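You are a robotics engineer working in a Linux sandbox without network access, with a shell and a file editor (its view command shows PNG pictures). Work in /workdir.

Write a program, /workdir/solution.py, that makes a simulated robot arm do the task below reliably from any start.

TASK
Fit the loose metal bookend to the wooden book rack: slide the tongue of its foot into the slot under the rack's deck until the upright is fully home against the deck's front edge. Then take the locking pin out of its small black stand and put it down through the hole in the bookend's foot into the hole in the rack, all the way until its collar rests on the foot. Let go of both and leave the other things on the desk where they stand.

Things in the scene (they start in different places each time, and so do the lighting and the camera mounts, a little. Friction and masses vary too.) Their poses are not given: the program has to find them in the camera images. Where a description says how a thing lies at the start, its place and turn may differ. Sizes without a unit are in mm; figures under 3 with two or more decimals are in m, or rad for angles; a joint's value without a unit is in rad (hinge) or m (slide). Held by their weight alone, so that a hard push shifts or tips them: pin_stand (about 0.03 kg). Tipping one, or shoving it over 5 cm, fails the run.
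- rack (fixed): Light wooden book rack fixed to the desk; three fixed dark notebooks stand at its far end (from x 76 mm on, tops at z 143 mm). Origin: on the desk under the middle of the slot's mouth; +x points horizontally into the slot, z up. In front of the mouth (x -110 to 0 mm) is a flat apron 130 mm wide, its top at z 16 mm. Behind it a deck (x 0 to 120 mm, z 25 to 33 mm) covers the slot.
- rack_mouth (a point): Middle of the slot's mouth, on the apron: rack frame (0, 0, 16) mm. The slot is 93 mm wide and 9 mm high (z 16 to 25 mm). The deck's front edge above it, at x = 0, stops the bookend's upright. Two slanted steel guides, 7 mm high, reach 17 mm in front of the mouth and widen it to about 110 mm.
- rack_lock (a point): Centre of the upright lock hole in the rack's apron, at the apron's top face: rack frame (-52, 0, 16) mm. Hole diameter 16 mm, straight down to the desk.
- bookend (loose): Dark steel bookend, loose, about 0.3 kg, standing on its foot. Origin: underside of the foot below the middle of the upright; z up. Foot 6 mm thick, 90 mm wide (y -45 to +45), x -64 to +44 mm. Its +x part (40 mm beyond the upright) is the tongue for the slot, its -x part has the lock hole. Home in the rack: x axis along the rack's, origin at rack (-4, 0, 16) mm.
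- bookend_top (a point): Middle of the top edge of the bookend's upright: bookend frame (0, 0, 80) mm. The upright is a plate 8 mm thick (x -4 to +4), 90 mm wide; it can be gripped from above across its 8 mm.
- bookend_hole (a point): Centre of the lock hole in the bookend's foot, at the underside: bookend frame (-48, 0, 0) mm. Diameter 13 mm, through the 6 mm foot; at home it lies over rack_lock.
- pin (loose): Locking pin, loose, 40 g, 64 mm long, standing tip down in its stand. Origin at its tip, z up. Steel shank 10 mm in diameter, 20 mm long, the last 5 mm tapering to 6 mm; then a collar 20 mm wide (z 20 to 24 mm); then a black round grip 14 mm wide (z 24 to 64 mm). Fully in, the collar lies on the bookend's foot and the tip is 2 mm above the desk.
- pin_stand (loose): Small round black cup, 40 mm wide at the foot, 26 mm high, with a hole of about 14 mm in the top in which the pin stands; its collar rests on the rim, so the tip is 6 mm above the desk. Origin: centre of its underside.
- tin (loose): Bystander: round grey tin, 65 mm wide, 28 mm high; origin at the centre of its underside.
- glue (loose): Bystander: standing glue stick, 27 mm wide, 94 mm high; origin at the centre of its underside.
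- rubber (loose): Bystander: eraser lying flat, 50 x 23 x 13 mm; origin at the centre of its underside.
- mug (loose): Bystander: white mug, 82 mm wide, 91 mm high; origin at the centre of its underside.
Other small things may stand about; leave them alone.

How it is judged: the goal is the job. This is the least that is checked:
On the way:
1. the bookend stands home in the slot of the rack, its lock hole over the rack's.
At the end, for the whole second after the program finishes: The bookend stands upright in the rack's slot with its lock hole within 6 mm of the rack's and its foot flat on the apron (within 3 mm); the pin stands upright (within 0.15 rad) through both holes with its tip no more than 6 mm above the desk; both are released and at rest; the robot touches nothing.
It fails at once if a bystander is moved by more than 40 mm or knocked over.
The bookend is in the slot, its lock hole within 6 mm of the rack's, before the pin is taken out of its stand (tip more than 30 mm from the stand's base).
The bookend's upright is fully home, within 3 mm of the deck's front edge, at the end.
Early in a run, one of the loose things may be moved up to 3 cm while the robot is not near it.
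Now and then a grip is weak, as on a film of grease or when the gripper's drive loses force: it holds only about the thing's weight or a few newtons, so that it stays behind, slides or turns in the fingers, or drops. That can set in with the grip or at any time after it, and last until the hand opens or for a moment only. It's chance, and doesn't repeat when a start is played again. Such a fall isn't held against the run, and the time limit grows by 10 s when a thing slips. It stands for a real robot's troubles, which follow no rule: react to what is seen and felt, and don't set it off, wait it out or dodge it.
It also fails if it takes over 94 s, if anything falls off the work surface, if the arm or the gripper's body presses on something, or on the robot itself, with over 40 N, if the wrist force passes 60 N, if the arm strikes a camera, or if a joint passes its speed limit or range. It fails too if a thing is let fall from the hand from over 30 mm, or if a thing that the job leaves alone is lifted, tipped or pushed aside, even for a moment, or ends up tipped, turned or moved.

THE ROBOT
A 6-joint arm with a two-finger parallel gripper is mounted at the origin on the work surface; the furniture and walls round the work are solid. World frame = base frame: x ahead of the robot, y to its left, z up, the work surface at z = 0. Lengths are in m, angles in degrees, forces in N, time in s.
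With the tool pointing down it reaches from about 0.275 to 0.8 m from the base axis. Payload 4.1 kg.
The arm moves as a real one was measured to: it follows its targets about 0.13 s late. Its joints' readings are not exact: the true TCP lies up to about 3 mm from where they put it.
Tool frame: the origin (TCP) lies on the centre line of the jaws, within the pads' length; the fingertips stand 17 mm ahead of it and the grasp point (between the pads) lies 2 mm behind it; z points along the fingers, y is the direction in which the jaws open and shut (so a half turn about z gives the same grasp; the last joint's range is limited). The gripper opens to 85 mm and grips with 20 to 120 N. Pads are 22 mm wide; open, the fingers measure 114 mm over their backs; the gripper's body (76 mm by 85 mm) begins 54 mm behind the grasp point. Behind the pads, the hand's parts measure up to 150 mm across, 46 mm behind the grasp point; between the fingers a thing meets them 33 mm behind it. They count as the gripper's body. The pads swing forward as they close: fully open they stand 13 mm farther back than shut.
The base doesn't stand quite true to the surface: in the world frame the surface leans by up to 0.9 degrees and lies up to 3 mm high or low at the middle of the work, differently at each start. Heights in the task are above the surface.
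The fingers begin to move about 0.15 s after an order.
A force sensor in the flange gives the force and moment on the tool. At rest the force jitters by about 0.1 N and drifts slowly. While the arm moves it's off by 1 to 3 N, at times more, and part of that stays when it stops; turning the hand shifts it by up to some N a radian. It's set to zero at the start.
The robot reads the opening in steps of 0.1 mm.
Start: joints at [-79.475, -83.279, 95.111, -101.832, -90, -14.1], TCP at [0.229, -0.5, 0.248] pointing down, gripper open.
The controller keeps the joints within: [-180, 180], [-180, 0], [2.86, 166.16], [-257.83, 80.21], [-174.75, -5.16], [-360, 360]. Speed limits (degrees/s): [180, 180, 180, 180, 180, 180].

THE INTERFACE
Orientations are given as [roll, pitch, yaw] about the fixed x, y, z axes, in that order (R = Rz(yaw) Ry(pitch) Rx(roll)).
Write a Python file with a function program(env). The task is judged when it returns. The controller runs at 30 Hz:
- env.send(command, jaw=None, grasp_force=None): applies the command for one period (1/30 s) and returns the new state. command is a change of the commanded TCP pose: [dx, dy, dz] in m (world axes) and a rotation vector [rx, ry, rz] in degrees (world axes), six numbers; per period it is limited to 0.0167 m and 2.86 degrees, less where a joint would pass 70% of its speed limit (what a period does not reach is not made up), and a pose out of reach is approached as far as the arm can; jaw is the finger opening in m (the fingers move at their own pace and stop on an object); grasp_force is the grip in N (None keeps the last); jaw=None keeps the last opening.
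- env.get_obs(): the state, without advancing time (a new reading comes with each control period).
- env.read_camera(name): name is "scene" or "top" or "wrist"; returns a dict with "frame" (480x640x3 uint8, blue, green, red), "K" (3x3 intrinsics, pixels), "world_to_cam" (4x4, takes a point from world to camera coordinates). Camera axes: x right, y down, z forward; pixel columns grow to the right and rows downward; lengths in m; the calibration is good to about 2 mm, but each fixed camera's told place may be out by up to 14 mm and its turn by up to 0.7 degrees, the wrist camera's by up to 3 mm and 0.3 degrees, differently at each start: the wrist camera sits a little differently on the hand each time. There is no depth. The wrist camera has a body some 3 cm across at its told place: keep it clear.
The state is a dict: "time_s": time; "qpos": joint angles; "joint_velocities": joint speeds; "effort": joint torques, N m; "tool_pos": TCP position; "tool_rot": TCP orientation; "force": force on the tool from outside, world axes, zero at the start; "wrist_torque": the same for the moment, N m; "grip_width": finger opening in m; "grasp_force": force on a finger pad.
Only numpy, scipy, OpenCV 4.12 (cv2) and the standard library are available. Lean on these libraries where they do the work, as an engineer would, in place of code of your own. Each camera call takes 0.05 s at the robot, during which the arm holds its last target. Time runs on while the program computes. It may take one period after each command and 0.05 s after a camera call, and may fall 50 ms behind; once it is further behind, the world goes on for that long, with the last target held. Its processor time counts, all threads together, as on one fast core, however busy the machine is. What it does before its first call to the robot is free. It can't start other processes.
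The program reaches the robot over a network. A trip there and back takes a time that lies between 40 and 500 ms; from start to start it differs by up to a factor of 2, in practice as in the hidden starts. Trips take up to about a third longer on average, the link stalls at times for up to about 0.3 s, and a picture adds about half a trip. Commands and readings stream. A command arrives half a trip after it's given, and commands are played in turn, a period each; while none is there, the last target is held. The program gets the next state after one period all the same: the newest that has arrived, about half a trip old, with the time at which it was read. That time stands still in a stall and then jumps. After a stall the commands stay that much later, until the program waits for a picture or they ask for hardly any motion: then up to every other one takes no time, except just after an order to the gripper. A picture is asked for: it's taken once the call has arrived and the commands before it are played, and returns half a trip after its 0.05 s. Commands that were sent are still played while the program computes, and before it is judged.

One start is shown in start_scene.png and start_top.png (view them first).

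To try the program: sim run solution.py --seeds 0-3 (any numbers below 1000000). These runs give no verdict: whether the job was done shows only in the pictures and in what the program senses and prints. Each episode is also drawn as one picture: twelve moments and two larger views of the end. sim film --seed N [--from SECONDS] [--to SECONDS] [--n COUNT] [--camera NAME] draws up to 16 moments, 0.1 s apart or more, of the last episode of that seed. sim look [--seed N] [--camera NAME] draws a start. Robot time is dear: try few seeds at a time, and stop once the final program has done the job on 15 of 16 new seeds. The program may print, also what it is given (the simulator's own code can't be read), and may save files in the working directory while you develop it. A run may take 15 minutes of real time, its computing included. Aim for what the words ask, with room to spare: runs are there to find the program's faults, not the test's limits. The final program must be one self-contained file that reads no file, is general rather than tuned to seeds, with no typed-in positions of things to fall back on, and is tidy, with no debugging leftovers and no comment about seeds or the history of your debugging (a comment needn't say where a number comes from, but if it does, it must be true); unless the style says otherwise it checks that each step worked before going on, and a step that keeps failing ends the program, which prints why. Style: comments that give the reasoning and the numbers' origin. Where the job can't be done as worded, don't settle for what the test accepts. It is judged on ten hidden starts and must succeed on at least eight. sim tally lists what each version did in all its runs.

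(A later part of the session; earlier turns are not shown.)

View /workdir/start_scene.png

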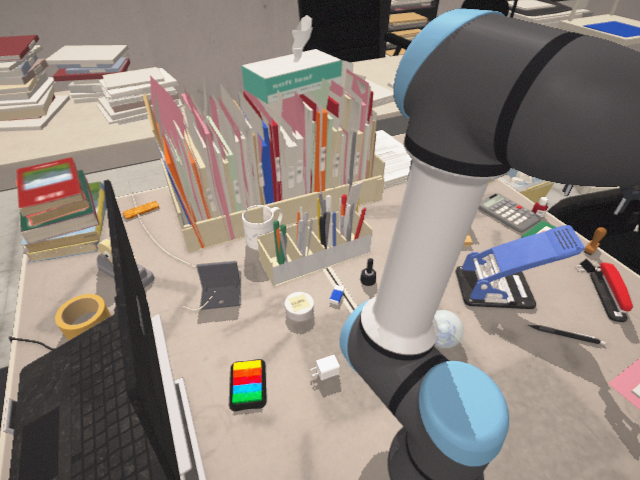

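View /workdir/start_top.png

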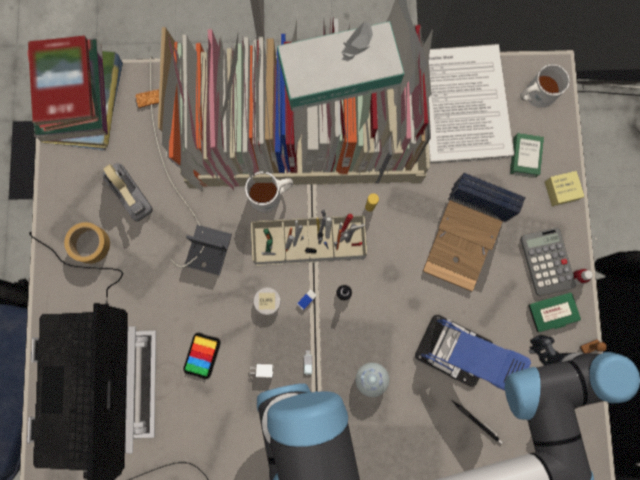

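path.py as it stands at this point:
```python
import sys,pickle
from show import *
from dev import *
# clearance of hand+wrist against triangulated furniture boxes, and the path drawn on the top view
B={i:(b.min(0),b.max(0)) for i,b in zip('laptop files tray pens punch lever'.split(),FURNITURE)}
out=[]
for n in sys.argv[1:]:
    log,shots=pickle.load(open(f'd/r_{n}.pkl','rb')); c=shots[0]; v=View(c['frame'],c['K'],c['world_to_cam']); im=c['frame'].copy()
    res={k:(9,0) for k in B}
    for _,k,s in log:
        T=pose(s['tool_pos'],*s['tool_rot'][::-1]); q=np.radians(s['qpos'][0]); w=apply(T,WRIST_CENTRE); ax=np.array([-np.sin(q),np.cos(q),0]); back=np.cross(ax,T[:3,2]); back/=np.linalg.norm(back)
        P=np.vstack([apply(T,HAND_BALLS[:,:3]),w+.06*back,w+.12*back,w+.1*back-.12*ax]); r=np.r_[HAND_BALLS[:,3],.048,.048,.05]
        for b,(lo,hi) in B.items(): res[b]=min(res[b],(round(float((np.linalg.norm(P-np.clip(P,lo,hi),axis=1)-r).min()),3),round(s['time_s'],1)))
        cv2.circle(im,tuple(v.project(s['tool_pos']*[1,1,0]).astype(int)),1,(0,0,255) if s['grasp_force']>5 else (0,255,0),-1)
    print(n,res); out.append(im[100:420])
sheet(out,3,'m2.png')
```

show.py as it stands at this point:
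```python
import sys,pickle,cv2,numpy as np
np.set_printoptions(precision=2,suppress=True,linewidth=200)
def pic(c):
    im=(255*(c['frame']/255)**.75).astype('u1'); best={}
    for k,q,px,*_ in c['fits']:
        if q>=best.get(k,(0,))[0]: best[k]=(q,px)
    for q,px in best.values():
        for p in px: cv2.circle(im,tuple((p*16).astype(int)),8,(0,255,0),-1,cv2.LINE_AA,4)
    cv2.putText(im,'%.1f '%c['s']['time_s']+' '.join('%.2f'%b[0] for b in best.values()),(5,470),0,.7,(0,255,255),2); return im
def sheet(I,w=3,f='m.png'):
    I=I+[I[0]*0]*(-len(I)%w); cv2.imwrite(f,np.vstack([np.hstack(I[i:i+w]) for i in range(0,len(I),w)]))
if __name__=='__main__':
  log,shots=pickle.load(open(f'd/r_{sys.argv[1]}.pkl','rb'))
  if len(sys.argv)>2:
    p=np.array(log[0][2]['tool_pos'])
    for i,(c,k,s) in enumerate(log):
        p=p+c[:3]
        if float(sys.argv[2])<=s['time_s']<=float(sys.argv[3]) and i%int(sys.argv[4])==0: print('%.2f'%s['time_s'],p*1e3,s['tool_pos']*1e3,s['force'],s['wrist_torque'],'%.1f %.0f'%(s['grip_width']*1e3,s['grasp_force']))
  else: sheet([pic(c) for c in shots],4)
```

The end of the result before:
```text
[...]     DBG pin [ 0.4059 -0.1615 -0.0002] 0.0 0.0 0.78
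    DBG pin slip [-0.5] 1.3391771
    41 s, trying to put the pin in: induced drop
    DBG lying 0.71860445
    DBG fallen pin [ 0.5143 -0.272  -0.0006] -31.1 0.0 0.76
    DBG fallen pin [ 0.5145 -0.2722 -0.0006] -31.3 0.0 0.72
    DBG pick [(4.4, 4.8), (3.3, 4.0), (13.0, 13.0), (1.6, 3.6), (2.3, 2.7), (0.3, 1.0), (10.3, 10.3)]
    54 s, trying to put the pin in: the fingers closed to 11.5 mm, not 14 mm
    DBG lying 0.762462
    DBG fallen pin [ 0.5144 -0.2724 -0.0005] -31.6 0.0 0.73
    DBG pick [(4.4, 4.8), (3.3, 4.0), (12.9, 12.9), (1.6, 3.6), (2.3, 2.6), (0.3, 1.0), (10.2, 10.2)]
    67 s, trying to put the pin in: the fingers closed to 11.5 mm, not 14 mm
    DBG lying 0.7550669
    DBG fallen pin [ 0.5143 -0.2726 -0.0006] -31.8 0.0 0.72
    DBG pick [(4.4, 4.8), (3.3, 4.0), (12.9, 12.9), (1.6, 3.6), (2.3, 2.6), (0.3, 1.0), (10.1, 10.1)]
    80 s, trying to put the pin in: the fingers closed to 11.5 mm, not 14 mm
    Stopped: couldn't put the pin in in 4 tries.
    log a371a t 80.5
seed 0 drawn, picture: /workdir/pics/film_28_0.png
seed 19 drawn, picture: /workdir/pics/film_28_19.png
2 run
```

```bash
cd /workdir; python3 path.py 58cab 76d26 59a6f a371a; cat > t9.py <<'E'
from show import *
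o=[]
for n,ix in (('59a6f',(10,12,13)),('a371a',(12,13,15))):
    log,sh=pickle.load(open(f'd/r_{n}.pkl','rb'))
    for i in ix: o.append(pic(sh[i]))
    for i in ix: o.append(cv2.resize(sh[i]['frame'][30:330,100:500],(640,480),interpolation=cv2.INTER_CUBIC))
sheet(o,3)
for n in '58cab 76d26'.split():
    log,sh=pickle.load(open(f'd/r_{n}.pkl','rb'))
    F=np.array([s['wrist_torque'] for _,_,s in log]); t=np.array([s['time_s'] for _,_,s in log]); j=np.linalg.norm(F[3:]-F[:-3],axis=1)>0.35; print(n,'jolts',sorted(set(t[3:][j].round(1).tolist())),'grip at',[s['time_s'] for _,_,s in log if s['grasp_force']>0][0])
E
python3 t9.py; python3 show.py a371a 50 53.5 4
```

View /workdir/m.png

```text
58cab {'laptop': (0.151, 16.0), 'files': (0.004, 11.6), 'tray': (0.032, 35.4), 'pens': (0.013, 12.4), 'punch': (0.087, 18.1), 'lever': (0.046, 2.2)}
76d26 {'laptop': (-0.009, 12.5), 'files': (0.136, 16.6), 'tray': (0.102, 8.2), 'pens': (0.026, 7.5), 'punch': (0.06, 24.1), 'lever': (0.041, 2.2)}
59a6f {'laptop': (0.026, 9.1), 'files': (0.091, 8.6), 'tray': (0.034, 35.4), 'pens': (0.024, 7.2), 'punch': (0.068, 39.1), 'lever': (0.001, 45.9)}
a371a {'laptop': (0.069, 10.8), 'files': (0.02, 48.0), 'tray': (0.04, 38.7), 'pens': (0.008, 38.7), 'punch': (0.069, 36.0), 'lever': (0.046, 2.3)}
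58cab jolts [13.3, 13.4, 13.7, 17.0, 17.1, 17.2, 22.6, 22.7, 22.8, 22.9, 23.2, 26.8, 26.9, 27.0, 27.1, 27.2, 27.3, 27.4, 37.9] grip at 13.2667
76d26 jolts [14.2, 14.3, 14.7, 24.2, 24.3, 24.4, 24.5, 24.6, 24.9, 28.3, 28.4, 28.5, 28.6, 28.7, 28.8, 28.9, 29.0, 45.3, 45.4, 45.5, 45.6] grip at 14.2
50.12 [ 517.95 -274.29   18.68] [ 517.95 -274.29   20.17] [ 0.41 -1.59 -0.28] [-0.5  -0.81 -0.02] 32.0 0
50.23 [ 517.95 -274.29   17.88] [ 517.95 -274.3    19.47] [ 0.89 -0.64 -0.44] [-0.49 -0.79 -0.02] 32.0 0
50.38 [ 517.95 -274.29   17.08] [ 517.96 -274.29   18.58] [ 0.85 -1.58 -0.39] [-0.5  -0.8  -0.01] 32.0 0
50.52 [ 517.95 -274.29   16.28] [ 517.95 -274.29   17.77] [-0.21 -1.43 -1.09] [-0.49 -0.8  -0.02] 32.0 0
50.64 [ 517.95 -274.29   15.48] [ 517.95 -274.29   17.02] [ 0.05 -0.95 -0.97] [-0.48 -0.8  -0.03] 32.0 0
50.78 [ 517.95 -274.29   17.  ] [ 517.98 -274.3    16.45] [-0.62 -0.74  6.77] [ 0.27  0.14 -0.02] 32.0 4
50.91 [ 517.95 -274.29   19.13] [ 517.99 -274.3    16.3 ] [-1.07 -1.07 11.37] [ 0.8   0.79 -0.04] 32.0 6
51.04 [ 517.95 -274.29   19.13] [ 517.95 -274.29   17.59] [ 0.42 -1.1  -0.65] [-0.49 -0.8  -0.02] 32.0 0
51.17 [ 517.95 -274.29   19.13] [ 517.98 -274.31   18.9 ] [ 0.54 -1.22 -0.91] [-0.49 -0.79 -0.02] 32.0 0
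51.31 [ 517.95 -274.29   19.13] [ 517.96 -274.3    19.11] [-0.11 -0.54 -0.67] [-0.48 -0.8  -0.02] 32.0 0
51.44 [ 517.95 -274.29   19.13] [ 517.95 -274.28   19.13] [ 0.37 -0.68 -1.43] [-0.49 -0.79 -0.01] 32.0 0
51.58 [ 517.95 -274.29   19.13] [ 517.95 -274.29   19.13] [ 0.65 -0.84 -1.19] [-0.49 -0.79 -0.02] 21.2 0
51.71 [ 517.95 -274.29   19.13] [ 517.95 -274.3    19.21] [-0.01 -0.93  0.1 ] [-0.35 -0.58 -0.02] 11.5 49
51.77 [ 517.95 -274.29   19.13] [ 517.95 -274.29   19.21] [-0.24 -1.11  0.1 ] [-0.35 -0.59 -0.03] 11.5 49
51.77 [ 517.95 -274.29   19.13] [ 517.95 -274.29   19.21] [-0.24 -1.11  0.1 ] [-0.35 -0.59 -0.03] 11.5 49
52.12 [ 517.95 -274.29   19.13] [ 517.95 -274.3    19.22] [ 0.11 -0.39  0.09] [-0.36 -0.6  -0.02] 11.5 49
52.24 [ 517.95 -274.29   19.13] [ 517.95 -274.29   19.22] [-0.48 -0.62 -0.3 ] [-0.35 -0.58 -0.02] 11.5 49
52.38 [ 517.95 -274.29   19.13] [ 517.95 -274.29   19.22] [-0.02 -1.13 -0.08] [-0.36 -0.58 -0.02] 11.5 49
52.51 [ 517.95 -274.29   19.13] [ 517.95 -274.29   19.22] [-0.13 -0.72 -0.28] [-0.35 -0.59 -0.02] 11.5 49
52.64 [ 517.95 -274.29   19.13] [ 517.95 -274.3    19.22] [ 0.21 -0.97 -0.21] [-0.35 -0.59 -0.02] 11.5 49
52.77 [ 517.95 -274.29   19.13] [ 517.95 -274.3    19.23] [-0.19 -0.98  0.07] [-0.35 -0.59 -0.03] 11.5 49
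52.91 [ 517.95 -274.29   19.13] [ 517.95 -274.3    19.22] [-0.02 -0.83 -0.13] [-0.36 -0.59 -0.02] 11.5 49
53.04 [ 517.95 -274.29   19.13] [ 517.96 -274.29   19.22] [ 0.14 -0.81  0.  ] [-0.35 -0.58 -0.01] 11.5 49
53.18 [ 517.95 -274.29   19.13] [ 517.95 -274.3    19.22] [-0.05 -0.45 -0.13] [-0.36 -0.58 -0.02] 11.5 49
53.32 [ 517.95 -274.29   19.13] [ 517.95 -274.29   19.22] [-0.15 -0.55 -0.26] [-0.35 -0.59 -0.02] 11.5 49
53.43 [ 517.95 -274.29   19.13] [ 517.95 -274.3    19.22] [-0.34 -0.73  0.09] [-0.35 -0.59 -0.02] 11.5 49
```

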